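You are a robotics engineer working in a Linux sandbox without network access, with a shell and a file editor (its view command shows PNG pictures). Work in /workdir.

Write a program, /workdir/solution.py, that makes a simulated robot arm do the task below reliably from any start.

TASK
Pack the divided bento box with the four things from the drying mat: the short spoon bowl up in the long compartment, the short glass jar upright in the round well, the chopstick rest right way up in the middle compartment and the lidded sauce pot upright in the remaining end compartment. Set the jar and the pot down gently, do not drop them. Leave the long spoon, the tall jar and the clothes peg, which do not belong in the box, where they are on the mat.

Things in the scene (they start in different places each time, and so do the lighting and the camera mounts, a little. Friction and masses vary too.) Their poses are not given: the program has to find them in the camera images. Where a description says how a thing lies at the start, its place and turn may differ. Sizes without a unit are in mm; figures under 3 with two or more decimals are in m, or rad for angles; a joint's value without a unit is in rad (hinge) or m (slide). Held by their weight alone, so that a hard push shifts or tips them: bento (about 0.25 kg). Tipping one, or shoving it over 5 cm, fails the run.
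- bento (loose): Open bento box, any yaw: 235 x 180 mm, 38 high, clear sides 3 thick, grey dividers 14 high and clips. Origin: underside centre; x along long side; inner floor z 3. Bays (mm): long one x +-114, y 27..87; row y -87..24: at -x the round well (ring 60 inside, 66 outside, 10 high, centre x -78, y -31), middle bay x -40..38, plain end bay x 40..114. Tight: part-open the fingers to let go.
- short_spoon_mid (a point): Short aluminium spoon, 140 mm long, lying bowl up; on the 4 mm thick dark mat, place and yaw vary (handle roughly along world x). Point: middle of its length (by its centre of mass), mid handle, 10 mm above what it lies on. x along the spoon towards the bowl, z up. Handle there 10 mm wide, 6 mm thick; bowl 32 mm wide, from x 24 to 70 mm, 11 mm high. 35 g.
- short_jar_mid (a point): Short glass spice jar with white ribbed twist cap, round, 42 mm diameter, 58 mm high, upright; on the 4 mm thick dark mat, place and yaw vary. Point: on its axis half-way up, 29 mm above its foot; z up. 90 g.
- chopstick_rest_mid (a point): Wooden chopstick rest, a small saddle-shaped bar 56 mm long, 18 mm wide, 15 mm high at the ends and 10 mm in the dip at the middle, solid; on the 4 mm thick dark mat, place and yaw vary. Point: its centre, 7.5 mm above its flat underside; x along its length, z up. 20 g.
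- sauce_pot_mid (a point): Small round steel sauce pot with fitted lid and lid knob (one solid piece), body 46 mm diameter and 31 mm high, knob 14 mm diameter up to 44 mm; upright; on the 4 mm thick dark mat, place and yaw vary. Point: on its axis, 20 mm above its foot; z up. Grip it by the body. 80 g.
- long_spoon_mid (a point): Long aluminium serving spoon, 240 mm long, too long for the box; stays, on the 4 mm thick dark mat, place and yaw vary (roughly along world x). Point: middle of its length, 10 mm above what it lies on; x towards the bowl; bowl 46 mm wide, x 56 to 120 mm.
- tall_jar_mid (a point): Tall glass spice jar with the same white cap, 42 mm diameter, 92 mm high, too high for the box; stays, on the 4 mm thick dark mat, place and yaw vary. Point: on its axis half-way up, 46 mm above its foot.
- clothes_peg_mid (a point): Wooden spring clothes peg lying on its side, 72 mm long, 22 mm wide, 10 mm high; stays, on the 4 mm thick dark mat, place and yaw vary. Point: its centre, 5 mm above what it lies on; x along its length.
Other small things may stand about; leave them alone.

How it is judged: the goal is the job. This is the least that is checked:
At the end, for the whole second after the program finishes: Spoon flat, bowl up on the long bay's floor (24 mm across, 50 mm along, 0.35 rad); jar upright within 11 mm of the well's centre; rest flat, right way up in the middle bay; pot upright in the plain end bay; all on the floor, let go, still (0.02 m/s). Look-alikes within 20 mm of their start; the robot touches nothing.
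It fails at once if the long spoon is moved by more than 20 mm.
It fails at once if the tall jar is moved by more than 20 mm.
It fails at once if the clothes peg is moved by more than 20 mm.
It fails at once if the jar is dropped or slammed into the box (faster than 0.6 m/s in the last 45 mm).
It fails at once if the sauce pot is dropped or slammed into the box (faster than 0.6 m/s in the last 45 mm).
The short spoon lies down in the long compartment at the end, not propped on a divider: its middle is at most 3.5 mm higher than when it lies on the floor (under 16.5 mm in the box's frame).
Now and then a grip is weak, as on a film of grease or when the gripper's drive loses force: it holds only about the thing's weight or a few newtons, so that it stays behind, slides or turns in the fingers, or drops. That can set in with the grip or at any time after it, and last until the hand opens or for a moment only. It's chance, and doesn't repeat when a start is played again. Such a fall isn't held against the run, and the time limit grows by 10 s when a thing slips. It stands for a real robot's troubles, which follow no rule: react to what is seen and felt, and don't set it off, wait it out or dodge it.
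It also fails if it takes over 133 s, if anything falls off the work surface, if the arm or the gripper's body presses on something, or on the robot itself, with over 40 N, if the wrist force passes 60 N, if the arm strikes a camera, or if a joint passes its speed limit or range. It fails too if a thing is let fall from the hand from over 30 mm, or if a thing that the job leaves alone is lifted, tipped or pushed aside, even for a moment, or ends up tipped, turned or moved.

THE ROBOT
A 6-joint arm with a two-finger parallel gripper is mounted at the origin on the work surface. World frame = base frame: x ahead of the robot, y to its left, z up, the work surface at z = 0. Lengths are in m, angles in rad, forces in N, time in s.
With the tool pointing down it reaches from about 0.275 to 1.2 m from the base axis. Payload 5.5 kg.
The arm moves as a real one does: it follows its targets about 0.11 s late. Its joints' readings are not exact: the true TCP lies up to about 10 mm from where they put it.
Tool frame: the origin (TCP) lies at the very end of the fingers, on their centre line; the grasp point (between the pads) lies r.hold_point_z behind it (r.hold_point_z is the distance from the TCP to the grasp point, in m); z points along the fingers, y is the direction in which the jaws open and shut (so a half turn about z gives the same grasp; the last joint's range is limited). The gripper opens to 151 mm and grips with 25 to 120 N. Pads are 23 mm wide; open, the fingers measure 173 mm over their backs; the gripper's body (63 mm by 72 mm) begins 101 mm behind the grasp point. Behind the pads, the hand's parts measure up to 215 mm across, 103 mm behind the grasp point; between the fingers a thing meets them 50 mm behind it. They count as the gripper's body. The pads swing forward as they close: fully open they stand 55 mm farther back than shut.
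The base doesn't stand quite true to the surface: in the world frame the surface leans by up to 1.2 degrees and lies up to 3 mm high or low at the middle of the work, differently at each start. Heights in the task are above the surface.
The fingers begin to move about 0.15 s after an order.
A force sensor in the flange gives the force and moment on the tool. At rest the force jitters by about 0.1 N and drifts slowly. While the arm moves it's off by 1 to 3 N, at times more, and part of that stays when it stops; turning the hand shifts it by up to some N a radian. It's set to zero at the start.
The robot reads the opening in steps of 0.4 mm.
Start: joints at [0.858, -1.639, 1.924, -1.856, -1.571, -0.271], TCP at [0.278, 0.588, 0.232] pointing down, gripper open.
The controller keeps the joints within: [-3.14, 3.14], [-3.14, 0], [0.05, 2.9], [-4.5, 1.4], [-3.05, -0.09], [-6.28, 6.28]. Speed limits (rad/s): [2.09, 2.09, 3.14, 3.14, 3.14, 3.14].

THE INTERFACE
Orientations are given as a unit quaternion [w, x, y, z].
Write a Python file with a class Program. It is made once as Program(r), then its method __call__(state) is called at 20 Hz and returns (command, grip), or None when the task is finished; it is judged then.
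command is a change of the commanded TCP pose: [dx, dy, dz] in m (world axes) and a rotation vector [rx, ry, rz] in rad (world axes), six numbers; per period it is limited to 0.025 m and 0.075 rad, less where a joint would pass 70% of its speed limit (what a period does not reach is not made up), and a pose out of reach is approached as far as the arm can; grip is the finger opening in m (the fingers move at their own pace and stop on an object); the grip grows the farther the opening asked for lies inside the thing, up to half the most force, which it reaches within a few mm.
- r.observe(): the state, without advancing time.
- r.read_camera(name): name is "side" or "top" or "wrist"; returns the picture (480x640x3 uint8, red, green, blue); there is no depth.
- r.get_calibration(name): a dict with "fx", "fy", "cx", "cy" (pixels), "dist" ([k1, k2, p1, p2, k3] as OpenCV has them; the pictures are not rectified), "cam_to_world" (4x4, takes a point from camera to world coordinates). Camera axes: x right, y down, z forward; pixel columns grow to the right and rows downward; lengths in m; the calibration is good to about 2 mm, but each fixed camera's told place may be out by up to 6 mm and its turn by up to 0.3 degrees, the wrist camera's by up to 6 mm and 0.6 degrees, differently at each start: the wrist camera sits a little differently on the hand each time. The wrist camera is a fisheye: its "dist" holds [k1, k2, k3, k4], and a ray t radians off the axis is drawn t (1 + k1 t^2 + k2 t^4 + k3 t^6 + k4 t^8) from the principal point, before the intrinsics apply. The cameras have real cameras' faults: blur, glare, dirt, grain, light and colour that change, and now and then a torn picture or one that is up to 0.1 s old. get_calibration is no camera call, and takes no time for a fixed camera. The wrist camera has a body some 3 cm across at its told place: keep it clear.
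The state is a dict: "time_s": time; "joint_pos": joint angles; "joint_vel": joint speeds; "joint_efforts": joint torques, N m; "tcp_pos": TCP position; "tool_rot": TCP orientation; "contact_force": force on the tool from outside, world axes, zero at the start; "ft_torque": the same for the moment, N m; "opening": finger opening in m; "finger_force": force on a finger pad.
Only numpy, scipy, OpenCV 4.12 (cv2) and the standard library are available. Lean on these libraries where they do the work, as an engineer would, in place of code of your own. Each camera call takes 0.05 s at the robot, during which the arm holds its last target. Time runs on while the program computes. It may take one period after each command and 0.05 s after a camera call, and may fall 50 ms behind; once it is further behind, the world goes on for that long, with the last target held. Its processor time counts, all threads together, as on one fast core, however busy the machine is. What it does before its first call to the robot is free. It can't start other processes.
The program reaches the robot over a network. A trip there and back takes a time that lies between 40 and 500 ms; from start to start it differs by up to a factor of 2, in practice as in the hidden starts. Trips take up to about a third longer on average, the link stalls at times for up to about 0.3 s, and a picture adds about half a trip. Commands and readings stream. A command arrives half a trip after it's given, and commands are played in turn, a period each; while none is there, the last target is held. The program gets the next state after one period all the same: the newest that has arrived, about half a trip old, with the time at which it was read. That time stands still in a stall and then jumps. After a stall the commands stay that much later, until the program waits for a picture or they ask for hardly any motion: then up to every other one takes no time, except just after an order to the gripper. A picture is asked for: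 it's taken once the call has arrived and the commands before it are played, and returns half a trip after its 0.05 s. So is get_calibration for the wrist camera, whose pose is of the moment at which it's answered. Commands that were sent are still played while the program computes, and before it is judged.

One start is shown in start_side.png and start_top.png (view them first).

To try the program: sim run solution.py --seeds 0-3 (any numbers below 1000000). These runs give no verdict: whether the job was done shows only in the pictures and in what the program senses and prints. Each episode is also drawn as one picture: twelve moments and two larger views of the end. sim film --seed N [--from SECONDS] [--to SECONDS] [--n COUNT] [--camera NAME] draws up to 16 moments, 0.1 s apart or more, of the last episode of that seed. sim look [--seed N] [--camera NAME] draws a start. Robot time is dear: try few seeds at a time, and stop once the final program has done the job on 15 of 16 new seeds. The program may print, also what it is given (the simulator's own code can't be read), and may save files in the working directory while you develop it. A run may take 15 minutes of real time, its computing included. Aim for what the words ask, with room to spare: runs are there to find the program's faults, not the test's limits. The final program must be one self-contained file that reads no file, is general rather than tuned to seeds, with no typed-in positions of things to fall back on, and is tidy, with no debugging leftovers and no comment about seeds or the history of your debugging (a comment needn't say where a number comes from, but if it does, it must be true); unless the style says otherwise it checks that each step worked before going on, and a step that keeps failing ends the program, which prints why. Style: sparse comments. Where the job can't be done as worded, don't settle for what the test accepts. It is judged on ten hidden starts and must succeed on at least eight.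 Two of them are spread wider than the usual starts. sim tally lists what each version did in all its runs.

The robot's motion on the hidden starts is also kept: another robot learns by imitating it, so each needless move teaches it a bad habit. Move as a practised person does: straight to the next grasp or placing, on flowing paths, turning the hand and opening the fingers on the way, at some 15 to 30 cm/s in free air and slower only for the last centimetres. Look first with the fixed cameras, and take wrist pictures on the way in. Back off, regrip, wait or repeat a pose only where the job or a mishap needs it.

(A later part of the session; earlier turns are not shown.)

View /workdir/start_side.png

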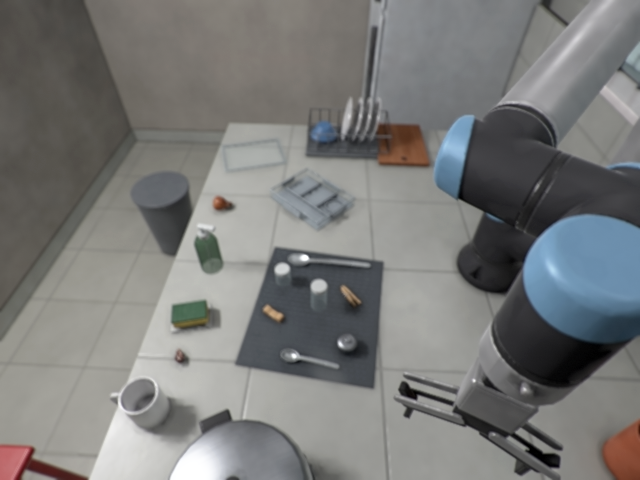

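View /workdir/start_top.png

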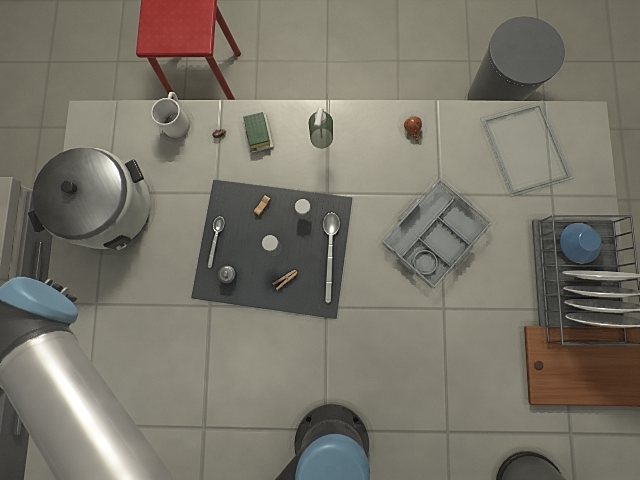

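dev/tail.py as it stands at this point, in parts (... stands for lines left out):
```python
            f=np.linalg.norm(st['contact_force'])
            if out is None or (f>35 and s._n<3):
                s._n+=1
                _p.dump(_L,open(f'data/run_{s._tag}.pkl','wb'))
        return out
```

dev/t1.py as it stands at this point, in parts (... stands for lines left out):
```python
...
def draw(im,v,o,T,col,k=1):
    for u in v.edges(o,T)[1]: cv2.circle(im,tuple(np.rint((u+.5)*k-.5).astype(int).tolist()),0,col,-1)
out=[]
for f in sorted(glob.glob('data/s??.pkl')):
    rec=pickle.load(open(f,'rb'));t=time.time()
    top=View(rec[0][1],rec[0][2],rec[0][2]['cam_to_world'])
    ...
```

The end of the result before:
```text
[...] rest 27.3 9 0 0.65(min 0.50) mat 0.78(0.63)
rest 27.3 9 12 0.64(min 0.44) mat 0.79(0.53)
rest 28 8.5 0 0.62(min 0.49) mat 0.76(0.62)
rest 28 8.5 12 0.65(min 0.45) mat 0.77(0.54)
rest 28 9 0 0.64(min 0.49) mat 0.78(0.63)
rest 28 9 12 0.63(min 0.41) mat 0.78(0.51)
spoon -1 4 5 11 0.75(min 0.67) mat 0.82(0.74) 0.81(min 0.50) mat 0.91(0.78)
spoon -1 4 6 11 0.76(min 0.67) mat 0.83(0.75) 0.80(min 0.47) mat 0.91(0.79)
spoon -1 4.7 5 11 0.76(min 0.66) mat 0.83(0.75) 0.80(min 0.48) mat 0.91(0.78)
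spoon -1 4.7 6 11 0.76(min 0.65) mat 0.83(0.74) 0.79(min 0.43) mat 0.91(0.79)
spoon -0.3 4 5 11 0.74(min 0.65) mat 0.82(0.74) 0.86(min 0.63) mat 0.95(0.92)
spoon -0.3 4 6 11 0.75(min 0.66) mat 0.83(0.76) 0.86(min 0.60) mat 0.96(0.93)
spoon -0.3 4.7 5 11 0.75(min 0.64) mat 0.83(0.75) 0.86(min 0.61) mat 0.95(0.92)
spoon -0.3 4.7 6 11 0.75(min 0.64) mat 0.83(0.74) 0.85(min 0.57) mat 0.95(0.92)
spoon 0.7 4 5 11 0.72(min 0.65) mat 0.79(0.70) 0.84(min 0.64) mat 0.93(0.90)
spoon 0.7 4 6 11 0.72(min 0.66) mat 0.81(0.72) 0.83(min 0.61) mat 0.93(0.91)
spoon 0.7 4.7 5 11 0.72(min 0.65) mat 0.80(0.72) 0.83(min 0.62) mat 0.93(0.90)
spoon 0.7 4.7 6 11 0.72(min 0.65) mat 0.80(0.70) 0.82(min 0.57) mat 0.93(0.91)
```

```bash
cd /workdir; cat > solution.py <<'E'
"""Packs the bento box with the short jar, the sauce pot, the chopstick rest and the short spoon.

Things are found by matching their outlines to the edges in the pictures. The fixed cameras give
the layout, a wrist picture on each way in gives the last millimetres, and touch ends each set-down.
"""
from dataclasses import dataclass, replace
from functools import cache, partial

import cv2
import numpy as np
from numpy.linalg import inv, norm
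from scipy.ndimage import map_coordinates
from scipy.spatial.transform import Rotation

cv2.setNumThreads(1)
MM = 0.001
DT = 0.05


# ---------------------------------------------------------------- poses

def pose(x=0.0, y=0.0, z=0.0, yaw=0.0, pitch=0.0, roll=0.0):
    T = np.eye(4)
    T[:3, :3] = Rotation.from_euler("ZYX", [yaw, pitch, roll]).as_matrix()
    T[:3, 3] = x, y, z
    return T


def twist(v):
    T = np.eye(4)
    T[:3, :3] = cv2.Rodrigues(np.array(v[3:], float))[0]
    T[:3, 3] = v[:3]
    return T


def shifts(x, y, z):
    grid = np.stack(np.meshgrid(x, y, z), -1).reshape(-1, 3)
    T = np.tile(np.eye(4), (len(grid), 1, 1))
    T[:, :3, 3] = grid
    return T


def moved(T, shift):
    return pose(*shift) @ T


def apply(T, points):
    return points @ np.swapaxes(T[..., :3, :3], -1, -2) + T[..., None, :3, 3]


def yaw_of(T):
    return np.arctan2(T[1, 0], T[0, 0])


def turn_between(A, B):
    return Rotation.from_matrix(B[:3, :3] @ A[:3, :3].T).as_rotvec()


def distance(A, B):
    return norm(A[:2, 3] - B[:2, 3])


def wrap(angle):
    return (angle + np.pi) % (2 * np.pi) - np.pi


def turns(step, span=360):
    return np.radians(np.arange(0, span, step))


def around(span, step):
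    return np.radians(np.arange(-span, span + step / 2, step))


# ---------------------------------------------------------------- outlines, given in mm

STEP, EDGE, RIDGE = "step", "edge", "ridge"


@dataclass
class Outline:
    """Points on a STEP (brighter to the left of `along`), an EDGE of either sense or a bright RIDGE.
    Where a side wall faces the camera, the outline is seen `wall` lower, at the wall's foot."""
    points: np.ndarray
    along: np.ndarray
    wall: np.ndarray
    kind: str = STEP

    def __add__(self, other):
        return Outline(np.vstack([self.points, other.points]), np.vstack([self.along, other.along]),
                       np.r_[self.wall, other.wall], self.kind)

    def seen_from(self, eye):
        outward = self.along[:, 1::-1] * [1, -1]
        facing = ((eye[:2] - self.points[:, :2]) * outward).sum(1) > 0
        return self.points - np.outer(self.wall * facing, [0, 0, 1])


def line(corners, z=None, wall=0.0, step=3.0):
    c = np.array(corners, float)
    if z is not None:
        c = np.c_[c, np.full(len(c), z)]
    legs = np.diff(c, axis=0)
    lengths = norm(legs, axis=1)
    ends = np.cumsum(lengths)
    n = max(2, round(ends[-1] / step))
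    s = (np.arange(n) + 0.5) * ends[-1] / n
    i = np.searchsorted(ends, s)
    along = legs[i] / lengths[i, None]
    return Outline((c[i + 1] - along * (ends[i] - s)[:, None]) * MM, along, np.full(n, wall * MM))


def oval(rx, ry, z, x=0.0, y=0.0, wall=0.0, step=3.0, gap=0.0):
    a = np.linspace(gap - np.pi, np.pi - gap, 90)
    return line(np.c_[x + rx * np.cos(a), y + ry * np.sin(a)], z, wall, step)


def circle(r, z, **options):
    return oval(r, r, z, **options)


def rectangle(hx, hy, z, **options):
    return line([(-hx, -hy), (hx, -hy), (hx, hy), (-hx, hy), (-hx, -hy)], z, **options)


def spoon_outline(half, bowl_from, bowl_width, neck, butt, z):
    rx = (half - bowl_from) / 2
    handle = [(bowl_from, neck), (4 - half, butt), (-half, 2), (-half, -2), (4 - half, -butt), (bowl_from, -neck)]
    return line(handle, z, wall=3, step=4) + oval(rx, bowl_width / 2, z, x=half - rx, gap=0.3)


def hand_outline():
    """Edges of the fully open hand in the tool frame, measured in wrist pictures."""
    edges = [((11, 85.1, -61), (11, 85.1, -84)), ((11, 77, -55.8), (11, 82, -55.8)),
             ((-9, 75.7, -55.8), (9, 75.7, -55.8)), ((-11, 75.7, -66), (-11, 75.7, -58)),
             ((14.3, 14, -119.9), (14.3, 78, -99)), ((6, 8.2, -124.3), (12, 8.2, -124.3)),
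             ((16.5, 1, -133.1), (16.5, 5, -133.1)), ((16.5, 33.9, -157), (16.5, 33.9, -171)),
             ((22, 22, -176.8), (22, 2, -176.8))]
    parts = [line(e, step=2.5) for edge in edges for e in (edge, np.array(edge[::-1]) * [1, -1, 1])]
    return sum(parts[1:], parts[0])


HAND = hand_outline()
MAT_HALF, MAT_TOP = np.array([0.170, 0.200]), 0.004
MAT = line([(-170, -200), (-170, 200), (170, 200), (170, -200), (-170, -200)], 4, step=8)
BOX_HALF, BOX_FLOOR = np.array([0.1175, 0.090]), 0.003
DIVIDERS = (line([(-112, 25.5), (112, 25.5)], 14, step=4) + line([(-41.5, -84), (-41.5, 22)], 14, step=4)
            + line([(39, -84), (39, 22)], 14, step=4) + circle(31.5, 10, x=-78, y=-31))
BOX_FAR = replace(rectangle(116, 88.5, 38, step=6) + DIVIDERS, kind=EDGE)
BOX_NEAR = replace(BOX_FAR, kind=RIDGE)
POT_LID = circle(17.7, 36, step=5) + circle(6.7, 44, step=4)
# As they look against the dark mat.
OUTLINES = {
    "jar": circle(20, 58, wall=4),
    "pot": circle(23, 29, wall=4) + POT_LID,
    "rest": rectangle(27.8, 8.9, 13, wall=9),
    "spoon": spoon_outline(70, 24, 32, 4.3, 6, 11),
    "long spoon": spoon_outline(120, 56, 46, 5.5, 8, 15),
    "tall jar": circle(20, 92, wall=4),
    "peg": line([(-14, -1.5), (-36, -6), (-36, -11), (0, -7.5), (26, -7), (36, -3), (36, 3), (26, 7), (0, 7.5),
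                 (-36, 11), (-36, 6), (-14, 1.5)], 10, wall=4),
}
# As they look from close by, against any background.
CLOSE_UPS = {
    "jar": OUTLINES["jar"],
    "pot": replace(circle(22.7, 30, wall=26) + POT_LID, kind=EDGE),
    "rest": replace(OUTLINES["rest"], kind=EDGE),
    "spoon": replace(OUTLINES["spoon"], kind=EDGE),
}
SURE = {"jar": 0.6, "pot": 0.33, "rest": 0.42, "spoon": 0.48}
YAWS = {"long spoon": turns(3), "spoon": turns(3), "rest": turns(5, 180), "peg": turns(7.5)}


# ---------------------------------------------------------------- pictures

def doubled(v):
    """Vectors with their angles doubled, so that opposite ones agree."""
    x, y = v[..., 0], v[..., 1]
    return np.stack([x * x - y * y, 2 * x * y], -1)


def edge_field(grey, kind):
    """Direction of the edges of one kind at each pixel; a clear edge has a length near 1."""
    blur, faint = {STEP: (0.9, 1.2), EDGE: (0.6, 0.1), RIDGE: (1.0, 0.4)}[kind]
    g = cv2.GaussianBlur(grey, (0, 0), blur)
    if kind == RIDGE:
        a, b = cv2.Sobel(g, -1, 0, 2) - cv2.Sobel(g, -1, 2, 0), -2 * cv2.Sobel(g, -1, 1, 1)
    else:
        a, b = cv2.Sobel(g, -1, 1, 0), cv2.Sobel(g, -1, 0, 1)
    size = cv2.magnitude(a, b)
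    floor = np.float32(2 * np.percentile(size[::3, ::3], 60) + faint)
    field = np.dstack([a, b]) / np.sqrt(size ** 2 + floor ** 2)[..., None]
    return cv2.GaussianBlur(doubled(field), (0, 0), 0.8) if kind == EDGE else field


def expected(normal, kind):
    return normal if kind == STEP else doubled(normal)


def sample(image, uv, how=cv2.INTER_LINEAR):
    rows = np.ascontiguousarray(uv, np.float32).reshape(-1, uv.shape[-2], 2)
    return cv2.remap(image, rows, None, how).reshape(uv.shape[:-1] + image.shape[2:])


class View:
    def __init__(self, picture, lens, camera):
        self.K = np.array([[lens["fx"], 0, lens["cx"]], [0, lens["fy"], lens["cy"]], [0, 0, 1]])
        self.dist = np.array(lens["dist"], float)
        self.fisheye = len(self.dist) == 4
        self.camera = np.array(camera)
        grey = np.sqrt(cv2.cvtColor(picture, cv2.COLOR_RGB2GRAY).astype(np.float32) + 4)
        self.smooth = cv2.GaussianBlur(grey, (0, 0), 0.7)
        self.field = cache(partial(edge_field, grey))
        self.visible = np.zeros(grey.shape, np.uint8)
        self.visible[4:-4, 4:-4] = 1

    def project(self, points, T):
        """Pixels of points given in the frame (or stack of frames) T."""
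        p = apply(inv(self.camera) @ T, points)
        p[..., 2] = np.maximum(p[..., 2], MM)
        flat, zero = p.reshape(-1, 1, 3), np.zeros(3)
        if self.fisheye:
            uv = cv2.fisheye.distortPoints(flat[..., :2] / flat[..., 2:], self.K, self.dist)
        else:
            uv = cv2.projectPoints(flat, zero, zero, self.K, self.dist)[0]
        return uv.reshape(p.shape[:-1] + (2,))

    def hull(self, points, T):
        return cv2.convexHull(self.project(points, T).clip(-2000, 2000).round().astype(np.int32))

    def hide(self, points, T):
        hull = self.hull(points, T)
        cv2.fillConvexPoly(self.visible, hull, 0)
        cv2.polylines(self.visible, [hull], True, 0, 4)

    def edges(self, outline, T):
        """The outline's points as seen at pose T, their pixels and normals towards the bright side."""
        points = outline.seen_from((inv(T if T.ndim == 2 else T[len(T) // 2]) @ self.camera)[:3, 3])
        uv = self.project(points, T)
        normal = (self.project(points + outline.along * MM, T) - uv)[..., ::-1] * [1, -1]
        return points, uv, normal / (norm(normal, axis=-1, keepdims=True) + 1e-9)

    def score(self, outline, T, least=1.0):
        """How well the outline lies on edges, up to 1. Hidden parts are excused down to a share `least`."""
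        _, uv, normal = self.edges(outline, T)
        agreement = (sample(self.field(outline.kind), uv) * expected(normal, outline.kind)).sum(-1)
        seen = sample(self.visible, uv, cv2.INTER_NEAREST)
        return (agreement * seen).sum(-1) / np.maximum(seen.sum(-1), least * len(outline.points))

    def best(self, outline, poses, least=1.0):
        return max(((self.score(outline, T, least), T) for T in poses), key=first)

    def flatten(self, frame, half, z, res):
        """The picture and its mask as maps of the plane at height z of a frame; columns run along x."""
        n = np.ceil(np.asarray(half) / res).astype(int)
        plane = np.array([[res, 0, -n[0] * res], [0, res, -n[1] * res], [0, 0, z], [0, 0, 1]])
        make = cv2.fisheye.initUndistortRectifyMap if self.fisheye else cv2.initUndistortRectifyMap
        maps = make(self.K, self.dist, inv((inv(self.camera) @ frame)[:3] @ plane), np.eye(3),
                    tuple(int(k) for k in 2 * n + 1), cv2.CV_32FC1)
        return (cv2.remap(self.smooth, *maps, cv2.INTER_LINEAR, borderMode=cv2.BORDER_REPLICATE),
                cv2.remap(self.visible, *maps, cv2.INTER_NEAREST))

    def search(self, outline, frame, half, yaws, res, count=1, apart=0.03):
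        """Best poses of an outline on a frame's xy plane, within `half` of its origin."""
        z = outline.points[:, 2].mean()
        eye = (inv(frame) @ self.camera)[:3, 3]
        pad = int((1.15 * norm(outline.points[:, :2], axis=1).max() + 0.012) / res)
        grey, visible = self.flatten(frame, np.add(half, (pad * res,) * 2), z, res)
        rows, columns = np.array(grey.shape) - 2 * pad
        canvas = np.zeros([cv2.getOptimalDFTSize(n) for n in grey.shape] + [2], np.float32)
        canvas[:grey.shape[0], :grey.shape[1]] = edge_field(grey, outline.kind) * visible[..., None]
        spectrum = cv2.dft(canvas)
        best, best_yaw = np.full((rows, columns), -1e9, np.float32), np.zeros((rows, columns))
        for yaw in yaws:
            R = pose(yaw=yaw)[:3, :3]
            p = outline.seen_from(eye @ R) @ R.T
            xy = eye[:2] + (p[:, :2] - eye[:2]) * ((eye[2] - z) / (eye[2] - p[:, 2:]))
            cell = (np.rint(xy / res).astype(int) + pad).clip(0, 2 * pad)
            normal = (outline.along @ R.T)[:, 1::-1] * [-1, 1]
            canvas[:] = 0
            np.add.at(canvas, (cell[:, 1], cell[:, 0]), expected(normal, outline.kind))
            product = cv2.mulSpectrums(spectrum, cv2.dft(canvas, nonzeroRows=2 * pad + 1), 0, conjB=True)
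            scores = cv2.idft(product, flags=cv2.DFT_SCALE)[:rows, :columns, 0]
            best_yaw[scores > best] = yaw
            best = np.maximum(best, scores)
        found = []
        for _ in range(count):
            cell = cv2.minMaxLoc(best)[3]
            x, y = (np.array(cell) - [columns // 2, rows // 2]) * res
            found.append(frame @ pose(x, y, 0, best_yaw[cell[::-1]]))
            cv2.circle(best, cell, int(apart / res), -1e9, -1)
        return found

    def fit(self, outline, T, sigma, reaches, prior=None):
        """Pulls an outline onto the edges within `reaches` pixels. `sigma` says how far its pose may
        be from the prior one, along and about its own axes; a zero holds that one fixed."""
        prior = T if prior is None else prior
        sigma = np.array(sigma, float)
        start = inv(prior) @ T
        v = np.r_[start[:3, 3], turn_between(np.eye(4), start)] / np.where(sigma > 0, sigma, np.inf)
        for reach in reaches:
            points, uv, normal = self.edges(outline, prior @ twist(v * sigma))
            steps = np.arange(-reach, reach + 0.01, 0.25)
            across = uv[:, None] + normal[:, None] * steps[:, None]

            def grey(shift):
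                q = across + shift * normal[:, None]
                return map_coordinates(self.smooth, [q[..., 1], q[..., 0]], order=1, mode="nearest")

            response = grey(0) - np.maximum(grey(-2), grey(2)) if outline.kind == RIDGE else grey(0.5) - grey(-0.5)
            if outline.kind == EDGE:
                response = np.abs(response)
            i, strength = response.argmax(1), response.max(1)
            good = (sample(self.visible, across, cv2.INTER_NEAREST).all(1)
                    & (i > 0) & (i < len(steps) - 1) & (strength > 0))
            if good.sum() < 8:
                break
            weight = 2 * np.minimum(strength[good] / np.median(strength[good]), 1)
            target = (uv + normal * steps[i, None])[good]
            for _ in range(3):
                nearby = np.array([prior @ twist(w * sigma) for w in np.vstack([v, v + 0.01 * np.eye(6)])])
                error = ((self.project(points[good], nearby) - target) * normal[good]).sum(-1) * weight
                J = (error[1:] - error[0]) / 0.01
                robust = J / (1 + error[0] ** 2 / 2)
                v = v - np.linalg.solve(robust @ J.T + np.eye(6), robust @ error[0] + v)
        return prior @ twist(v * sigma)


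# ---------------------------------------------------------------- finding things; each returns (score, result)

WORK_CENTRE, WORK_HALF = pose(0.55, 0.0), (0.28, 0.5)


def first(items):
    return items[0]


def find_mount(view):
    """The wrist camera's true pose on the hand, from a view of the open hand in the tool frame."""
    steps = np.arange(-6, 6.1, 1.5) * MM
    guesses = shifts(steps, steps, steps)
    T = guesses[view.score(HAND, guesses).argmax()]
    pivot = pose(*view.camera[:3, 3])
    about_camera = replace(HAND, points=HAND.points - pivot[:3, 3])
    T = view.fit(about_camera, T @ pivot, [0.0025] * 3 + [0.004] * 3, (5, 3, 2, 2), prior=pivot) @ inv(pivot)
    return view.score(HAND, T), inv(T) @ view.camera


def find_layout(top, side):
    mat = top.search(MAT, WORK_CENTRE, WORK_HALF, turns(3, 180), 0.005)[0]
    mat = top.fit(MAT, mat, [0.01, 0.01, 0.006, 0.01, 0.01, 0.05], (5, 3, 2))
    level = mat @ pose(*(inv(mat) @ WORK_CENTRE)[:2, 3], 0, -yaw_of(mat))
    rough = top.search(BOX_FAR, level, WORK_HALF, turns(3), 0.003, count=6, apart=0.02)
    box_score, box = top.best(BOX_FAR, [top.search(BOX_FAR, T, 0.008, around(3, 1.5), 0.002)[0] for T in rough])
    mat_score = top.score(MAT, mat)
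    things_score, things = find_things(top, side, mat)
    return min(mat_score - 0.3, 2 * box_score, things_score), (mat, box, things)


def snap(view, name, outline, T, reaches=(1.5,)):
    return view.fit(outline, T, [0.005, 0.005, 0, 0, 0, 0.1 if name in YAWS else 0], reaches)


def at_height(view, T, height, new_height):
    """Where a thing would stand if a part of it, seen at one height, were really at another."""
    eye = (inv(T) @ view.camera)[:3, 3]
    return T @ pose(*(eye[:2] * (new_height - height) / (eye[2] - height)))


def find_things(top, side, mat):
    """Poses of the seven things in the mat's frame."""
    top.visible[:] = 0
    cv2.fillConvexPoly(top.visible, top.hull(rectangle(166, 196, 4).points, mat), 1)
    found, scores = {}, []

    def candidates(name, count):
        outline = OUTLINES[name]
        poses = top.search(outline, mat @ pose(z=MAT_TOP), MAT_HALF, YAWS.get(name, [0]), 0.002, count)
        return [snap(top, name, outline, T) for T in poses]

    def keep(name, poses):
        score, T = top.best(OUTLINES[name], poses, 0.8)
        found[name] = inv(mat) @ T
        scores.append(score)
        top.hide(bulk(name), T)

    def whiteness(T):
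        cap, beside = (sample(top.smooth, top.project(np.vstack([circle(r, 58).points for r in radii]), T))
                       for radii in ((6, 12, 16), (30,)))
        lead = np.percentile(cap, 15) - np.median(beside) - 2 * cap.std()
        return lead * max(top.score(OUTLINES["jar"], T), 0)

    keep("long spoon", candidates("long spoon", 2))

    # The two caps look alike from above; the side view shows which stands higher.
    caps = sorted(candidates("jar", 5), key=whiteness)[-2:]
    to_side = side.fit(MAT, mat, [0.01, 0.01, 0.006, 0.01, 0.01, 0.02], (8, 4, 2)) @ inv(mat)
    play = shifts([-0.003, 0, 0.003], [-0.004, 0, 0.004], [0])
    readings = [{"jar": a, "tall jar": at_height(top, b, 0.058, 0.092)} for a, b in (caps, caps[::-1])]
    fits = [sum(side.score(OUTLINES[n], to_side @ T @ play).max() for n, T in r.items()) for r in readings]
    scores.append(np.ptp(fits))
    for name, T in readings[np.argmax(fits)].items():
        keep(name, [T])

    rests, pegs = ([(top.score(OUTLINES[n], T), T) for T in candidates(n, 3)] for n in ("rest", "peg"))
    _, rest, peg = max(((a + b, R, P) for a, R in rests for b, P in pegs if distance(R, P) > 0.025), key=first)
    keep("rest", [rest])
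    keep("peg", [peg])
    keep("pot", candidates("pot", 3))
    spoon = candidates("spoon", 1)[0]
    keep("spoon", [snap(top, "spoon", OUTLINES["spoon"], spoon @ pose(x * MM)) for x in range(-12, 13, 3)])
    return min(scores), found


def locate_mat(view, guess, known):
    if known:
        T = view.fit(MAT, guess, [0.005, 0.005, 0.003, 0.008, 0.008, 0.02], (6, 3, 2))
    else:
        T = view.search(MAT, guess, 0.035, around(1, 1), 0.004)[0]
        T = view.fit(MAT, T, [0.01, 0.01, 0.008, 0.015, 0.015, 0.02], (12, 6, 3, 2))
    return view.score(MAT, T, 0.3), T


def locate_box(view, guess, known):
    if known:
        reach, levels, sigma = 0.008, (0,), [0.003, 0.003, 0.0015, 0.002, 0.002, 0.02]
    else:
        reach, levels, sigma = 0.035, (-0.012, -0.004, 0.004, 0.012), [0.02, 0.02, 0.01, 0.005, 0.005, 0.05]
    yaws = around(1, 1) if known else around(4, 1)
    rough = [view.search(BOX_NEAR, guess @ pose(z=z), reach, yaws, 0.0015)[0] for z in levels]
    return view.best(BOX_NEAR, [view.fit(BOX_NEAR, T, sigma, (3, 2, 2), prior=guess) for T in rough], 0.3)


def locate_thing(view, name, guess, reach, any_yaw=False):
    outline = CLOSE_UPS[name]
    yaws = [0] if name not in YAWS else YAWS[name] if any_yaw else around(6, 2)
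    rough = view.search(outline, guess, reach, yaws, 0.0015, count=4 if any_yaw else 1)
    return view.best(outline, rough + [snap(view, name, outline, T, (2, 1.5)) for T in rough], 0.75)


def locate_in_hand(view, name, tool, held):
    """How far the held thing has slid down and turned about the jaws' axis."""
    slides, pitches = ((0, 0.003, 0.006), around(80, 8)) if name in YAWS else (np.arange(0, 0.036, 0.002), [0])
    moves = [(z, pitch) for z in slides for pitch in pitches]
    poses = np.array([tool @ shifts([-0.002, 0, 0.002], [0], [0]) @ slip(*move) @ held for move in moves])
    scores = view.score(CLOSE_UPS[name], poses.reshape(-1, 4, 4)).reshape(len(moves), -1).max(1)
    unmoved = max(s for s, (z, pitch) in zip(scores, moves) if z < 0.0035 and abs(pitch) < 0.01)
    return moves[scores.argmax()] if scores.max() > unmoved + 0.12 else (0.0, 0.0)


def slip(slide, pitch):
    return pose(z=slide - 0.006, pitch=pitch) @ pose(z=0.006)


# ---------------------------------------------------------------- the hand and the things as solids

DOWN = pose(roll=np.pi)
FINGER_LINK = 0.080
SQUEEZE, LET_GO = 0.012, 0.011
# Touch finds the mat this much above its fitted height, and the box's floor a little below.
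FELT_HEIGHT = {"mat": 0.0017, "box": -0.0013}


def setback(opening):
    """How far the fingertips stand behind the TCP at an opening."""
    return FINGER_LINK - np.sqrt(FINGER_LINK ** 2 - (np.minimum(opening, 0.151) / 2 + 0.0005) ** 2)


@dataclass
class Grasp:
    tool: np.ndarray
    width: float
    opening: float
    awkwardness: float


def grasp(width, spare, tip, yaw, x=0.0, awkwardness=0.0):
    """Grasp from above, in the thing's frame, with the fingertips `tip` above its foot."""
    return Grasp(pose(x, 0, tip - setback(width), yaw) @ DOWN, width, width + spare, awkwardness + 60 * abs(x))


# In packing order: the tall things first, which leaves room on the mat for the low grasps.
GRASPS = {
    "jar": [grasp(0.042, 0.022, 0.017, a) for a in turns(15)],
    "pot": [grasp(0.046, 0.022, 0.006, a) for a in turns(15)],
    "rest": [grasp(0.018, 0.018, 0.003, a, x) for a in turns(180) for x in (0, -0.012, 0.012)]
    + [grasp(0.056, 0.016, 0.0035, a + np.pi / 2, awkwardness=2.5) for a in turns(180)],
    "spoon": [grasp(0.010, 0.020, 0.0035, a, x) for a in turns(180) for x in (0, -0.015, -0.03)],
}
BAYS = {"jar": (-0.078, -0.031), "pot": (0.077, -0.031), "rest": (-0.001, -0.031), "spoon": (0.0, 0.0565)}
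BAY_PLAY = {"jar": (0.009, 0.009), "pot": (0.016, 0.034), "rest": (0.03, 0.045), "spoon": (0.045, 0.02)}
BAY_YAWS = {"jar": turns(15), "pot": turns(15), "rest": turns(90), "spoon": turns(180)}


def disc(radius, z):
    return np.vstack([circle(r, z, step=6).points for r in (radius, radius / 2)])


TOPS = {name: outline.points + [0, 0, 0.002] for name, outline in OUTLINES.items()}
TOPS.update({"jar": disc(21, 58), "tall jar": disc(21, 92), "pot": np.vstack([disc(23, 33), disc(7, 44)])})
BOX_TOPS = np.vstack([rectangle(114.5, 87, 38, step=7).points, rectangle(124, 97, 38, step=12).points,
                      DIVIDERS.points[::2]])


def bulk(name):
    return np.vstack([TOPS[name], TOPS[name] * [1, 1, 0]])


def perched(name, T):
    """Whether a thing at this pose in the box's frame lies across a divider or the rim."""
    footprint = cv2.convexHull(apply(T, TOPS[name])[:, :2].astype(np.float32))
    return any(cv2.pointPolygonTest(footprint, tuple(p[:2]), True) > 0.0005 for p in BOX_FAR.points)


def clearance(tools, opening, obstacles, load=None):
    """Least distance from the tops of obstacles to the hand and its load, for each tool pose."""
    x, y, z = np.moveaxis(apply(inv(tools), obstacles), -1, 0)
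    half = np.reshape(opening, (-1, 1)) / 2
    tip = setback(2 * half)
    blocks = [(0.012, half, half + 0.011, tip), (0.015, half, half + 0.020, tip + 0.038),
              (0.024, half, half + 0.033, tip + 0.053), (0.036, 0, 0.042, 0.119), (0.015, 0, half, 0.068)]
    gaps = [(abs(x) - hx, np.maximum(inner - abs(y), abs(y) - outer), z + front) for hx, inner, outer, front in blocks]
    if load is not None:
        low, high = load.min(0), load.max(0)
        gaps.append((np.maximum(low[0] - x, x - high[0]), np.maximum(low[1] - y, y - high[1]), z - high[2]))
    return np.sqrt(np.min([sum(np.maximum(g, 0) ** 2 for g in gap).min(-1) for gap in gaps], 0))


def hide_hand(view, tool, opening):
    half, tip = opening / 2, setback(opening)

    def corners(*rows):
        return np.array([(s * x, y, z) for x, ys, z in rows for y in ys for s in (1, -1)])

    pad = corners((0.012, (half, half + 0.011), -tip), (0.012, (half, half + 0.011), -tip - 0.04))
    links = corners((0.015, (half, half + 0.015), -tip - 0.038), (0.023, (half + 0.033,), -tip - 0.056),
                    (0.015, (0.005,), -0.13), (0.023, (0.04,), -0.15))
    body = corners((0.02, (-0.036, 0.036), -0.13), (0.032, (-0.036, 0.036), -0.24))
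    for part in (pad, links, pad * [1, -1, 1], links * [1, -1, 1], body):
        view.hide(part, tool)


# ---------------------------------------------------------------- paths: tool poses, one per period

SPEED, TURN_RATE = 0.27, 1.2
UP = np.array([0.0, 0.0, 1.0])


def leg(shift, turn=(0, 0, 0), speed=SPEED, ramp=0.4):
    """A steady move with smooth ramps at both ends."""
    duration = max(norm(shift) / speed, norm(turn) / TURN_RATE, DT)
    pace = np.convolve(np.ones(int(np.ceil(duration / DT))), np.hanning(round(ramp / DT) + 2)[1:-1])
    return np.outer(np.cumsum(pace) / pace.sum(), np.r_[shift, turn])


def overlap(*legs):
    """The sum of legs given as (first period, leg)."""
    total = np.zeros((max(begin + len(part) for begin, part in legs), 6))
    for begin, part in legs:
        total[begin:begin + len(part)] += part
        total[begin + len(part):] += part[-1]
    return total


def path_from(start, offsets):
    path = np.tile(start, (len(offsets), 1, 1))
    path[:, :3, 3] += offsets[:, :3]
    path[:, :3, :3] = Rotation.from_rotvec(offsets[:, 3:]).as_matrix() @ start[:3, :3]
    return path


def route(start, goal, obstacles, opening, new_opening, load=None, margin=0.018, near_side=False):
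    """The quickest blend of rise, crossing and descent that keeps clear, and the openings along it.
    With `near_side` it keeps to the robot's side of the surface for as long as it can."""
    shift, turn = goal[:3, 3] - start[:3, 3], turn_between(start, goal)
    across = leg(shift * [1, 1, 0], turn)
    if near_side:
        along, out = leg(shift * [0, 1, 0], turn, speed=0.24), leg(shift * [1, 0, 0], speed=0.2)
        across = overlap((0, along), (max(len(along) - len(out), 10), out))
    options = []
    for extra in (0, 0.02, 0.04, 0.07, 0.12):
        rise = max(shift[2], 0) + extra
        up, down = leg(rise * UP, speed=0.2), leg((shift[2] - rise) * UP, speed=0.18)
        for delay in (0.25, 0.45, 0.7, 1.0) if rise > MM else (0,):
            for tail in (0, 0.4, 1.0) if rise - shift[2] > MM else (0,):
                cross = int(delay * len(up))
                sink = max(cross + len(across) - int((1 - tail) * len(down)), len(up) - 6)
                options.append((sink + len(down) + 100 * extra, len(up), [(0, up), (cross, across), (sink, down)]))
    tried = []
    for _, risen, legs in sorted(options, key=first):
        path = path_from(start, overlap(*legs))
        openings = np.where(np.arange(len(path)) >= risen - 5, new_opening, opening)
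        room = clearance(path[::2], openings[::2], obstacles, load)
        from_start, to_goal = (norm(path[::2, :2, 3] - T[:2, 3], axis=1) for T in (start, goal))
        wanted = np.minimum(0.7 * room[0] + 0.2 * from_start, 0.7 * room[-1] + 0.2 * to_goal).clip(max=margin)
        tried.append(((room - wanted).min(), path, openings))
        if tried[-1][0] >= 0:
            break
    return max(tried, key=first)[1:]


def descent(start, goal):
    """Lines up with the goal in the upper half of the way down."""
    shift = goal[:3, 3] - start[:3, 3]
    sideways = leg(shift * [1, 1, 0], turn_between(start, goal), speed=0.15, ramp=0.35)
    down = leg(shift * UP, speed=0.14, ramp=0.55)
    return path_from(start, overlap((0, sideways), (max(0, len(sideways) - len(down) // 2), down)))


# ---------------------------------------------------------------- the job

TRIES = 4
# While feeling for contact the target leads the measured TCP by this much at most, which bounds
# the force however late the readings are.
LEAD = 0.0018


class Mishap(Exception):
    """A step went wrong and the thing should be tried again."""


class GiveUp(Exception):
    pass


def reported_tool(state):
    T = pose(*state["tcp_pos"])
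    T[:3, :3] = Rotation.from_quat(state["tool_rot"], scalar_first=True).as_matrix()
    return T


def best_look(what, look, good, least):
    """Repeats a look until it scores `good`, three times at most."""
    results = []
    while len(results) < 3 and not (results and results[-1][0] >= good):
        results.append(look())
    score, result = max(results, key=first)
    if score < least:
        raise GiveUp(f"cannot make out {what} (score {score:.2f})")
    return result


class Program:
    def __init__(self, r):
        self.r = r
        self.frames = {}
        self.things = {}  # name: (frame, pose in it)
        self.missing = {}  # name: where it was last known
        self.sighted = set()
        self.steps = self.job()

    def __call__(self, state):
        self.state = state
        try:
            return next(self.steps, None)
        except GiveUp as reason:
            print(f"Stopped: {reason}.")
            return None

    def job(self):
        self.tool, self.grip = reported_tool(self.state), self.state["opening"]
        self.survey()
        tries, trouble = dict.fromkeys(GRASPS, 0), {}
        while todo := [name for name in GRASPS if not self.packed(name)]:
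            name = todo[0]
            tries[name] += 1
            if tries[name] > TRIES:
                raise GiveUp(f"the {name} could not be packed in {TRIES} tries ({trouble.get(name, 'out of place')})")
            try:
                if name in self.missing:
                    yield from self.look_for(name)
                if not self.packed(name):
                    yield from self.pack(name)
            except Mishap as mishap:
                trouble[name] = str(mishap)
                print(f"The {name}: {mishap}.")
            if all(map(self.packed, GRASPS)):
                yield from self.inspect()
        print("All four things are seen in their places.")

    # -- what is where

    def solid(self, frame):
        return self.frames[frame] @ pose(z=FELT_HEIGHT[frame])

    def where(self, name):
        frame, T = self.things[name]
        return self.solid(frame) @ T

    def obstacles(self, but=None):
        return np.vstack([apply(self.solid("box"), BOX_TOPS)]
                         + [apply(self.where(name), TOPS[name]) for name in self.things if name != but])

    def is_perched(self, name):
        return perched(name, inv(self.frames["box"]) @ self.where(name))

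    def packed(self, name):
        frame, T = self.things.get(name, (None, None))
        return frame == "box" and (abs(T[:2, 3] - BAYS[name]) < BAY_PLAY[name]).all() and not self.is_perched(name)

    def lose(self, name, place):
        self.things.pop(name, None)
        self.missing[name] = place

    def rest_on_support(self, view, name, T):
        """Notes a thing as lying on the box's floor, the mat or the table, whichever is under it."""
        in_box, on_mat = (inv(self.frames[frame]) @ T for frame in ("box", "mat"))
        off_box, off_mat = (abs(in_box[:2, 3]) - BOX_HALF).max(), (abs(on_mat[:2, 3]) - MAT_HALF).max()
        frame, local = ("box", in_box) if off_box < off_mat else ("mat", on_mat)
        z = BOX_FLOOR if off_box < 0 else MAT_TOP if off_mat < 0 else 0.0
        height = TOPS[name][:, 2].mean()
        local = inv(self.frames[frame]) @ at_height(view, T, height, height + z - local[2, 3])
        self.things[name] = frame, pose(*local[:2, 3], z, yaw_of(local))

    # -- seeing

    def fixed_view(self, name):
        lens = self.r.get_calibration(name)
        return View(self.r.read_camera(name), lens, lens["cam_to_world"])

    def wrist_view(self):
        picture = self.r.read_camera("wrist")
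        return View(picture, self.lens, reported_tool(self.r.observe()) @ self.mount)

    def survey(self):
        self.lens = self.r.get_calibration("wrist")
        told = inv(self.tool) @ self.lens["cam_to_world"]
        self.mount = best_look("the hand", lambda: find_mount(View(self.r.read_camera("wrist"), self.lens, told)),
                               0.65, 0.3)
        mat, box, things = best_look("the mat, the box and the things",
                                     lambda: find_layout(self.fixed_view("top"), self.fixed_view("side")), 0.5, 0.2)
        self.frames = {"mat": mat, "box": box}
        self.things = {name: ("mat", T) for name, T in things.items()}

    def sight(self, frame, load=None):
        """Takes a wrist picture and corrects the frame's pose by it."""
        locate, good, least = {"mat": (locate_mat, 0.75, 0.45), "box": (locate_box, 0.45, 0.25)}[frame]
        old, looks = self.frames[frame], []

        def look():
            view = self.wrist_view()
            hide_hand(view, view.camera @ inv(self.mount), self.state["opening"])
            if load is not None:
                view.hide(load, self.tool)
            score, T = locate(view, old, frame in self.sighted and not looks)
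            looks.append(score)
            return score, (view, T)

        yield from self.wait(2)
        view, self.frames[frame] = best_look(f"the {frame}", look, good, least)
        if not self.sighted:
            self.frames["box"] = self.frames["mat"] @ inv(old) @ self.frames["box"]
        self.sighted.add(frame)
        reached = view.camera @ inv(self.mount)
        if norm(reached[:3, 3] - self.tool[:3, 3]) > 0.005:
            self.tool = reached
        return view

    def confirm(self, view, name, reach=0.012):
        """Corrects a thing's pose by a view; False if it is not to be seen there."""
        frame, local = self.things[name]
        score, T = locate_thing(view, name, self.frames[frame] @ local, reach)
        if score < SURE[name]:
            return False
        self.things[name] = frame, inv(self.frames[frame]) @ T
        return True

    def overlook(self, place, height, turn=0.0):
        """Moves the wrist camera above a place."""
        goal = pose(*place[:3, 3], yaw_of(self.tool) + turn) @ DOWN @ pose(-0.06, 0, -height)
        yield from self.travel(goal, min(self.grip, 0.04))

    def look_for(self, name):
        place = self.missing[name]
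        off = {frame: norm(np.maximum(abs((inv(self.frames[frame]) @ place)[:2, 3]) - half, 0))
               for frame, half in (("mat", MAT_HALF), ("box", BOX_HALF))}
        frame = min(self.sighted, key=off.get)
        local = inv(self.frames[frame]) @ place
        ground = self.frames[frame] @ pose(*local[:2, 3], 0.002)
        unwind = np.copysign(np.pi / 2, self.state["joint_pos"][5])
        for height, turn, reach in ((0.12, 0, 0.11), (0.17, unwind, 0.2)):
            yield from self.overlook(ground, height, turn)
            view = yield from self.sight(frame)
            for other in self.things:
                view.hide(bulk(other), self.where(other))
            score, T = locate_thing(view, name, ground, reach, any_yaw=True)
            if score >= SURE[name]:
                self.rest_on_support(view, name, T)
                del self.missing[name]
                return
        raise GiveUp(f"the {name} is not to be found the right way up near where it was last known")

    def inspect(self):
        yield from self.overlook(self.frames["box"] @ pose(0, 0.03), 0.12)
        view = yield from self.sight("box")
        for name in GRASPS:
            if not self.confirm(view, name, 0.02):
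                print(f"The {name} is not seen in its place.")
                self.lose(name, self.where(name))

    # -- moving

    def wait(self, periods):
        for _ in range(periods):
            yield np.zeros(6), self.grip

    def step(self, T):
        command = np.r_[T[:3, 3] - self.tool[:3, 3], turn_between(self.tool, T)]
        self.tool = T
        return command, self.grip

    def hover_over(self, goal, height, opening, obstacles, load=None, margin=0.018):
        options = np.array([moved(goal, (height + extra) * UP) for extra in np.arange(0, 0.1, 0.01)])
        clear = clearance(options, opening, obstacles, load) >= margin
        return options[clear.argmax() if clear.any() else -1]

    def travel(self, goal, opening):
        rough = not self.sighted
        path, openings = route(self.tool, goal, self.obstacles(), self.grip, opening,
                               margin=0.035 if rough else 0.018, near_side=rough)
        for T, self.grip in zip(path, openings):
            yield self.step(T)

    def lower(self, goal, slow, beyond=0.0, watch=lambda: None):
        """Goes down to the goal, feeling its way from `slow` above it to `beyond` below it.
        Returns the height over the goal at which it met something, or None."""
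        unloaded = self.state["contact_force"][2]

        def height():
            return self.state["tcp_pos"][2] - goal[2, 3]

        def met():
            watch()
            return self.state["contact_force"][2] - unloaded > (5 if height() < 0.005 else 14)

        slow = min(slow, self.tool[2, 3] - goal[2, 3])
        blocked, waited = False, 0
        for T in descent(self.tool, moved(goal, slow * UP)):
            if blocked := met():
                break
            yield self.step(T)
        while not blocked and (above := self.tool[2, 3] - goal[2, 3]) > 1e-6 - beyond:
            sink = np.clip(above - max(min(height(), slow) - LEAD, -beyond), 0, 0.0006)
            waited = waited + 1 if sink < 0.0001 else 0
            yield self.step(moved(self.tool, -sink * UP))
            blocked = met() or waited > 25
        if not blocked:
            return None
        felt = height()
        yield self.step(moved(self.tool, min(self.state["tcp_pos"][2] - self.tool[2, 3], 0.024) * UP))
        return felt

    def open_fingers(self, opening):
        self.grip = opening
        for _ in range(50):
            yield from self.wait(1)
            if self.state["opening"] > opening - 0.004:
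                return
        raise GiveUp("the fingers do not open")

    def close_fingers(self, g):
        """Closes softly on the thing; True once it is held firmly."""
        for self.grip in np.linspace(g.width + 0.004, max(g.width - SQUEEZE, 0), 8):
            yield from self.wait(1)
        for _ in range(25):
            if self.state["finger_force"] > 40:
                return abs(self.state["opening"] - g.width) < 0.009
            yield from self.wait(1)
        return False

    # -- packing

    def choose(self, name):
        """The grasp and the pose in the box that leave room for the hand and need the least turning."""
        thing, box, obstacles = self.where(name), self.solid("box"), self.obstacles(but=name)
        grasps = GRASPS[name]
        picks = np.array([thing @ g.tool for g in grasps])
        pick_rooms = clearance(picks, [g.opening for g in grasps], obstacles)
        targets = [pose(*BAYS[name], BOX_FLOOR, yaw) for yaw in BAY_YAWS[name]]
        place_rooms, options = {}, []
        for g, pick, pick_room in zip(grasps, picks, pick_rooms):
            for target in targets:
                in_box = target @ g.tool
                place, key = box @ in_box, (in_box.round(4) + 0).tobytes()
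                if key not in place_rooms:
                    place_rooms[key] = clearance(place[None], g.width + LET_GO, obstacles)[0]
                to_pick, to_place = wrap(yaw_of(pick) - yaw_of(self.tool)), wrap(yaw_of(place) - yaw_of(pick))
                wound = max(abs(self.state["joint_pos"][5] - turn) for turn in (to_pick, to_pick + to_place))
                camera_faces_out = "box" not in self.sighted and in_box[:2, 0] @ in_box[:2, 3] > 0
                cost = (abs(to_pick) + abs(to_place) + g.awkwardness + 2 * camera_faces_out + 10 * max(wound - 4, 0)
                        + 400 * max(0.015 - pick_room, 0) + 400 * max(0.009 - place_rooms[key], 0))
                options.append((cost, g, target))
        return min(options, key=first)[1:]

    def pack(self, name):
        g, target, held, askew = yield from self.pick(name)
        gripped, trail = self.state["opening"], [self.tool]
        shaky = askew

        def watch():
            nonlocal shaky
            shaky |= abs(self.state["opening"] - gripped) > 0.001 or self.state["finger_force"] < 25
            if self.state["finger_force"] > 0.5 or self.state["opening"] > gripped - 0.001:
                trail.append(reported_tool(self.state))
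            if self.state["opening"] < self.grip + 0.0012:
                self.lose(name, trail[-1] @ held)
                raise Mishap("it slipped from the fingers")

        yield from self.carry(name, g, target, held, watch)
        for _ in range(2):
            view = yield from self.sight("box", apply(held, bulk(name)))
            watch()
            view.visible[:] = 1
            slide, pitch = locate_in_hand(view, name, view.camera @ inv(self.mount), held)
            floor = self.solid("box") @ target
            place = floor @ inv(slip(slide, np.clip(pitch, -0.6, 0.6)) @ held)
            overhang = -apply(inv(floor) @ place @ slip(slide, pitch) @ held, bulk(name))[:, 2].min()
            slow = 0.004 + overhang + (0.015 if shaky or slide or pitch else 0)
            hover = self.tool
            felt = yield from self.lower(place, slow, 0.008 + slide, watch)
            if felt is None or felt < max(slow, 0.007):
                break
            print(f"The {name} met something {felt / MM:.0f} mm above the floor.")
            shaky = True
            for T in path_from(self.tool, leg(hover[:3, 3] - self.tool[:3, 3], speed=0.15)):
                yield self.step(T)
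        else:
            raise GiveUp(f"the {name} does not go down into its compartment")
        yield from self.open_fingers(g.width + LET_GO)
        self.things[name] = "box", target

    def pick(self, name):
        g, _ = self.choose(name)
        hover = self.hover_over(self.where(name) @ g.tool @ pose(-0.015), 0.07, g.opening, self.obstacles(),
                                margin=0.018 if self.sighted else 0.035)
        yield from self.travel(hover, g.opening)
        for _ in range(2):
            view = yield from self.sight(self.things[name][0])
            if self.confirm(view, name):
                break
        else:
            self.lose(name, self.where(name))
            raise Mishap("it is not where it was seen")
        frame, local = self.things[name]
        if askew := self.is_perched(name):
            T = view.fit(CLOSE_UPS[name], self.frames[frame] @ local, [0.01, 0.01, 0.012, 0.15, 0.2, 0.1], (4, 3, 2, 2))
            x, y, z = (inv(self.frames[frame]) @ T)[:3, 3]
            self.things[name] = frame, pose(x, y, max(z, local[2, 3]), yaw_of(local))
        g, target = self.choose(name)
        self.grip = g.opening
        on_mat = frame == "mat" and local[2, 3] > MAT_TOP / 2
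        felt = yield from self.lower(self.where(name) @ g.tool, 0.02 if askew else 0 if on_mat else 0.003)
        if felt is not None:
            yield self.step(moved(self.tool, 0.0015 * UP))
            if felt > 0.008:
                raise Mishap("the fingers met something on the way down")
        for _ in range(2):
            if (yield from self.close_fingers(g)):
                held = inv(self.tool) @ self.where(name)
                del self.things[name]
                return g, target, held, askew
            yield from self.open_fingers(g.opening)
        raise Mishap("the fingers got no firm hold")

    def carry(self, name, g, target, held, watch):
        obstacles, load = self.obstacles(), apply(held, bulk(name))
        hover = self.hover_over(self.solid("box") @ target @ inv(held), 0.06, g.width, obstacles, load,
                                0.018 if "box" in self.sighted else 0.035)
        path, _ = route(self.tool, hover, obstacles, g.width, g.width, load, 0.018 if "box" in self.sighted else 0.03)
        command = np.zeros(6)
        try:
            for T in path:
                watch()
                command, grip = self.step(T)
                yield command, grip
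        except Mishap:
            for T in path_from(self.tool, np.outer(np.cumsum([0.75, 0.5, 0.3, 0.1]), command)):
                yield self.step(T)
            raise
E
cat > dev/tail.py <<'E'


import pickle as _p
_L={'pics':[],'states':[],'log':[],'cmds':[]}
_now=[0]
def log(*a):
    with np.printoptions(precision=4,suppress=True):
        _L['log'].append('%.2f '%_now[0]+' '.join('%.3f'%x if isinstance(x,(float,np.floating)) else str(x) for x in a))
def _wrap(n,fmt):
    f=globals()[n]
    def g(*a,**k):
        r=f(*a,**k); log(n,*fmt(a,r)); return r
    globals()[n]=g
_wrap('find_mount',lambda a,r:[r[0]]);_wrap('find_layout',lambda a,r:[r[0]])
for _n in('locate_mat','locate_box'): _wrap(_n,lambda a,r:[r[0],((r[1]-a[1])[:3,3]*1000).round(1),r[1][:2,2]])
_wrap('locate_thing',lambda a,r:[a[1],r[0],((r[1]-a[2])[:2,3]*1000).round(1)])
_wrap('locate_in_hand',lambda a,r:[a[1],*map(float,r)])
class _R:
    def __init__(s,r): s.r=r; s.prog=None
    def __getattr__(s,k): return getattr(s.r,k)
    def read_camera(s,n):
        im=s.r.read_camera(n); p=s.prog
        _L['pics'].append(dict(name=n,im=im,state=s.r.observe(),calib=s.r.get_calibration(n) if n!='wrist' else None,
           **{k:(v.copy() if hasattr(v,'copy') else v) for k,v in vars(p).items() if k in('frames','things','mount','lens','tool','sighted','held')}))
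        return im
_P=Program
class Program(_P):
    def __init__(s,r):
        w=_R(r); w.prog=s; _P.__init__(s,w); s._tag='%05d'%(abs(r.get_calibration('top')['cam_to_world'][0][3])*1e7%1e5); print('TAG',s._tag); s._n=0; s._inj=None; s._done=set()
    def lower(s,goal,slow,*a):
        r=yield from _P.lower(s,goal,slow,*a); log('lower slow',float(slow),'felt',r and float(r*1000)); return r
    def close_fingers(s,g):
        r=yield from _P.close_fingers(s,g); log('closed',r,s.state['opening']*1000,s.state['finger_force']); return r
    def choose(s,name):
        g,t=_P.choose(s,name);o=s.obstacles(name)
        log('choose',name,g.width,g.tool[0,3],'room',clearance((s.where(name)@g.tool)[None],g.opening,o)[0]*1000,clearance((s.solid('box')@t@g.tool)[None],g.width+LET_GO,o)[0]*1000);return g,t
    def carry(s,name,g,target,held,watch):
        s.held=held
        if name in INJECT and name not in s._done: s._done.add(name); s._inj=[INJECT[name][0],INJECT[name][1],g.width+INJECT[name][2]]
        yield from _P.carry(s,name,g,target,held,watch)
    def __call__(s,st):
        _now[0]=st['time_s']; _L['states'].append(st); out=None
        try:
            out=_P.__call__(s,st)
            if out and s._inj:
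                s._inj[0]-=1
                if s._inj[0]<0:
                    out=(out[0],s._inj[2]); s._inj[1]-=1
                    if s._inj[1]<=0: s._inj=None; log('INJECTED')
        finally:
            _L['cmds'].append((out,s.tool.copy()))
            if out is None or (np.linalg.norm(st['contact_force'])>45 and s._n<3):
                s._n+=1; _L['end']=dict(frames=s.frames,things=s.things)
                _p.dump(_L,open(f'data/run_{s._tag}.pkl','wb'))
        return out
E
sed -i 's#^cat dev/vision.py.*#(cat solution.py dev/tail.py; echo "INJECT=${2:-dict()}") > dev/run.py#' dev/go.sh
cat > dev/t7.py <<'E'
import sys,pickle,time,glob
sys.path.insert(0,'.')
from solution import *
np.set_printoptions(precision=1,suppress=True,linewidth=200)
r=[]
for f in sorted(glob.glob('data/s??.pkl')):
    rec=pickle.load(open(f,'rb'));V=lambda i:View(rec[i][1],rec[i][2],rec[i][2]['cam_to_world'])
    s,(m,b,th)=find_layout(V(0),V(1));s2,(m2,b2,th2)=find_layout(V(3),V(1))
    r.append('%.2f/%.2f/%.0f/%.2f'%(s,s2,1000*max([distance(m@th[n],m2@th2[n]) for n in th]+[distance(b,b2)]),find_mount(View(rec[2][1],rec[2][2],inv(reported_tool(rec[2][3]))@rec[2][2]['cam_to_world']))[0]))
print(r)
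names=list(GRASPS);res={n:[] for n in names};hand={n:[] for n in names};absent={n:[] for n in names}
for seed in range(0,8):
    L=pickle.load(open(f'data/r{int(seed):03d}.pkl','rb'));W=[p for p in L['pics'] if p['name']=='wrist' and 'mount' in p]
    for i,p in enumerate(W[:9]):
        fr=W[min(i+1,len(W)-1)]['frames'];tool=reported_tool(p['state']);v=View(p['im'],p['lens'],tool@p['mount'])
        if i%2 and 'held' in p:
            n=names[i//2];h=p['held']
            hand[n].append([np.round(locate_in_hand(v,n,tool,inv(slip(*m))@h),3).tolist() for m in([(0,0),(0,.42),(0,-.42)] if n in YAWS else [(0,0),(.008,0),(.016,0)])])
        if i%2: continue
        hide_hand(v,tool,p['state']['opening']);vis=v.visible.copy()
        for n in (names if i==8 else [names[i//2]]):
            f,T=p['things'][n];T=fr[f]@T;v.visible=vis.copy()
            s0,X0=locate_thing(v,n,T,.012)
            for m,(f2,T2) in p['things'].items():
                if m!=n: v.hide(bulk(m),fr[f2]@T2)
            s,X=locate_thing(v,n,T,.15,True);v.hide(bulk(n),T);s2,_=locate_thing(v,n,T,.15,True)
            res[n].append('%s %.2f(%.0f) %.2f(%.0f) x%.2f'%(f[0],s0,distance(X0,T)*1e3,s,distance(X,T)*1e3,s2))
for n in names: print(n,*res[n],sep=' | ');print('  hand',*hand[n],sep='\n     ')
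E
export OMP_NUM_THREADS=1; python3 dev/t7.py
```

```text
['0.63/0.63/1/0.83', '0.67/0.67/0/0.86', '0.67/0.67/1/0.80', '0.67/0.67/1/0.82', '0.67/0.67/9/0.81', '0.67/0.67/7/0.87', '0.62/0.61/0/0.77', '0.67/0.67/0/0.89', '0.66/0.66/0/0.86', '0.63/0.63/2/0.85', '0.67/0.67/0/0.82', '0.66/0.65/1/0.80', '0.67/0.67/1/0.85', '0.66/0.66/0/0.82', '0.61/0.61/1/0.84', '0.67/0.67/0/0.86', '0.59/0.62/1/0.82', '0.67/0.67/2/0.78', '0.67/0.67/0/0.80', '0.67/0.67/0/0.86']
jar | m 0.92(1) 0.92(1) x0.32 | b 0.90(1) 0.90(1) x0.47 | m 0.94(3) 0.94(3) x0.27 | b 0.86(1) 0.86(1) x0.39 | m 0.97(0) 0.97(0) x0.24 | b 0.92(0) 0.92(0) x0.51 | m 0.97(0) 0.97(0) x0.32 | b 0.05(13) 0.50(152) x0.50 | m 0.92(2) 0.92(2) x0.32 | b 0.88(1) 0.89(1) x0.44 | m 0.97(0) 0.97(0) x0.22 | b 0.94(1) 0.94(1) x0.49 | m 0.87(0) 0.87(0) x0.31 | b 0.86(2) 0.86(2) x0.30 | m 0.97(0) 0.97(0) x0.41 | b 0.96(2) 0.96(2) x0.52
  hand
     [[0.0, 0.0], [0.006, 0.0], [0.014, 0.0]]
     [[0.0, 0.0], [0.01, 0.0], [0.018, 0.0]]
     [[0.0, 0.0], [0.01, 0.0], [0.018, 0.0]]
     [[0.0, 0.0], [0.01, 0.0], [0.018, 0.0]]
     [[0.0, 0.0], [0.01, 0.0], [0.018, 0.0]]
     [[0.0, 0.0], [0.01, 0.0], [0.018, 0.0]]
pot | m 0.54(2) 0.54(2) x0.24 | b 0.53(1) 0.52(1) x0.31 | m 0.60(1) 0.60(1) x0.16 | b 0.48(9) 0.48(9) x0.27 | m 0.52(1) 0.53(1) x0.27 | b 0.60(3) 0.60(3) x0.35 | m 0.51(3) 0.51(3) x0.29 | b 0.66(4) 0.66(4) x0.34 | m 0.71(1) 0.71(1) x0.18 | b 0.55(2) 0.56(2) x0.26 | m 0.50(1) 0.50(1) x0.30 | b 0.66(2) 0.66(2) x0.25 | m 0.39(1) 0.39(1) x0.16 | b 0.34(1) 0.34(1) x0.20 | m 0.61(1) 0.61(1) x0.29 | b 0.60(3) 0.60(3) x0.34
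  hand
     [[0.0, 0.0], [0.0, 0.0], [0.018, 0.0]]
     [[0.0, 0.0], [0.006, 0.0], [0.014, 0.0]]
     [[0.0, 0.0], [0.0, 0.0], [0.012, 0.0]]
     [[0.0, 0.0], [0.008, 0.0], [0.016, 0.0]]
     [[0.0, 0.0], [0.0, 0.0], [0.012, 0.0]]
     [[0.0, 0.0], [0.006, 0.0], [0.014, 0.0]]
rest | m 0.85(0) 0.85(0) x0.40 | b 0.62(1) 0.62(1) x0.55 | m 0.78(1) 0.78(1) x0.34 | b 0.62(2) 0.62(2) x0.54 | m 0.83(1) 0.83(1) x0.55 | b 0.71(1) 0.71(1) x0.63 | m 0.84(2) 0.84(2) x0.43 | b 0.71(2) 0.73(2) x0.56 | m 0.82(3) 0.82(3) x0.50 | b 0.58(1) 0.58(1) x0.55 | m 0.85(1) 0.85(1) x0.56 | b 0.57(1) 0.60(0) x0.59 | m 0.73(2) 0.73(2) x0.51 | b 0.48(1) 0.49(125) x0.49 | m 0.84(0) 0.84(0) x0.38 | b 0.66(2) 0.66(2) x0.61
  hand
     [[0.0, 0.0], [0.0, 0.0], [0.0, -1.117]]
     [[0.0, 0.0], [0.0, 0.0], [0.0, 0.0]]
     [[0.0, 0.0], [0.0, 0.0], [0.0, 1.117]]
     [[0.0, 0.0], [0.0, 0.0], [0.0, 0.0]]
     [[0.0, 0.0], [0.0, 0.0], [0.0, -0.419]]
     [[0.0, 0.0], [0.0, 0.0], [0.0, 0.0]]
spoon | m 0.85(0) 0.85(0) x0.44 | b 0.79(2) 0.79(2) x0.47 | m 0.81(2) 0.81(2) x0.43 | b 0.76(2) 0.76(2) x0.47 | m 0.83(1) 0.83(1) x0.46 | b 0.74(2) 0.75(1) x0.50 | m 0.84(1) 0.84(1) x0.40 | b 0.65(3) 0.65(3) x0.50 | m 0.87(1) 0.87(1) x0.36 | b 0.82(1) 0.82(1) x0.50 | m 0.85(1) 0.85(1) x0.39 | b 0.71(1) 0.71(1) x0.47 | m 0.76(1) 0.76(1) x0.25 | b 0.70(2) 0.70(2) x0.40 | m 0.82(1) 0.82(1) x0.41 | b 0.75(2) 0.75(2) x0.59
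  hand
     [[0.0, 0.0], [0.0, 0.0], [0.006, -0.419]]
     [[0.0, 0.0], [0.0, 0.0], [0.006, -0.559]]
     [[0.0, 0.0], [0.0, 0.0], [0.006, -0.419]]
     [[0.0, 0.0], [0.0, 0.0], [0.0, -0.698]]
     [[0.0, 0.0], [0.0, 0.0], [0.003, -0.419]]
     [[0.0, 0.0], [0.0, 0.0], [0.006, -0.419]]
```

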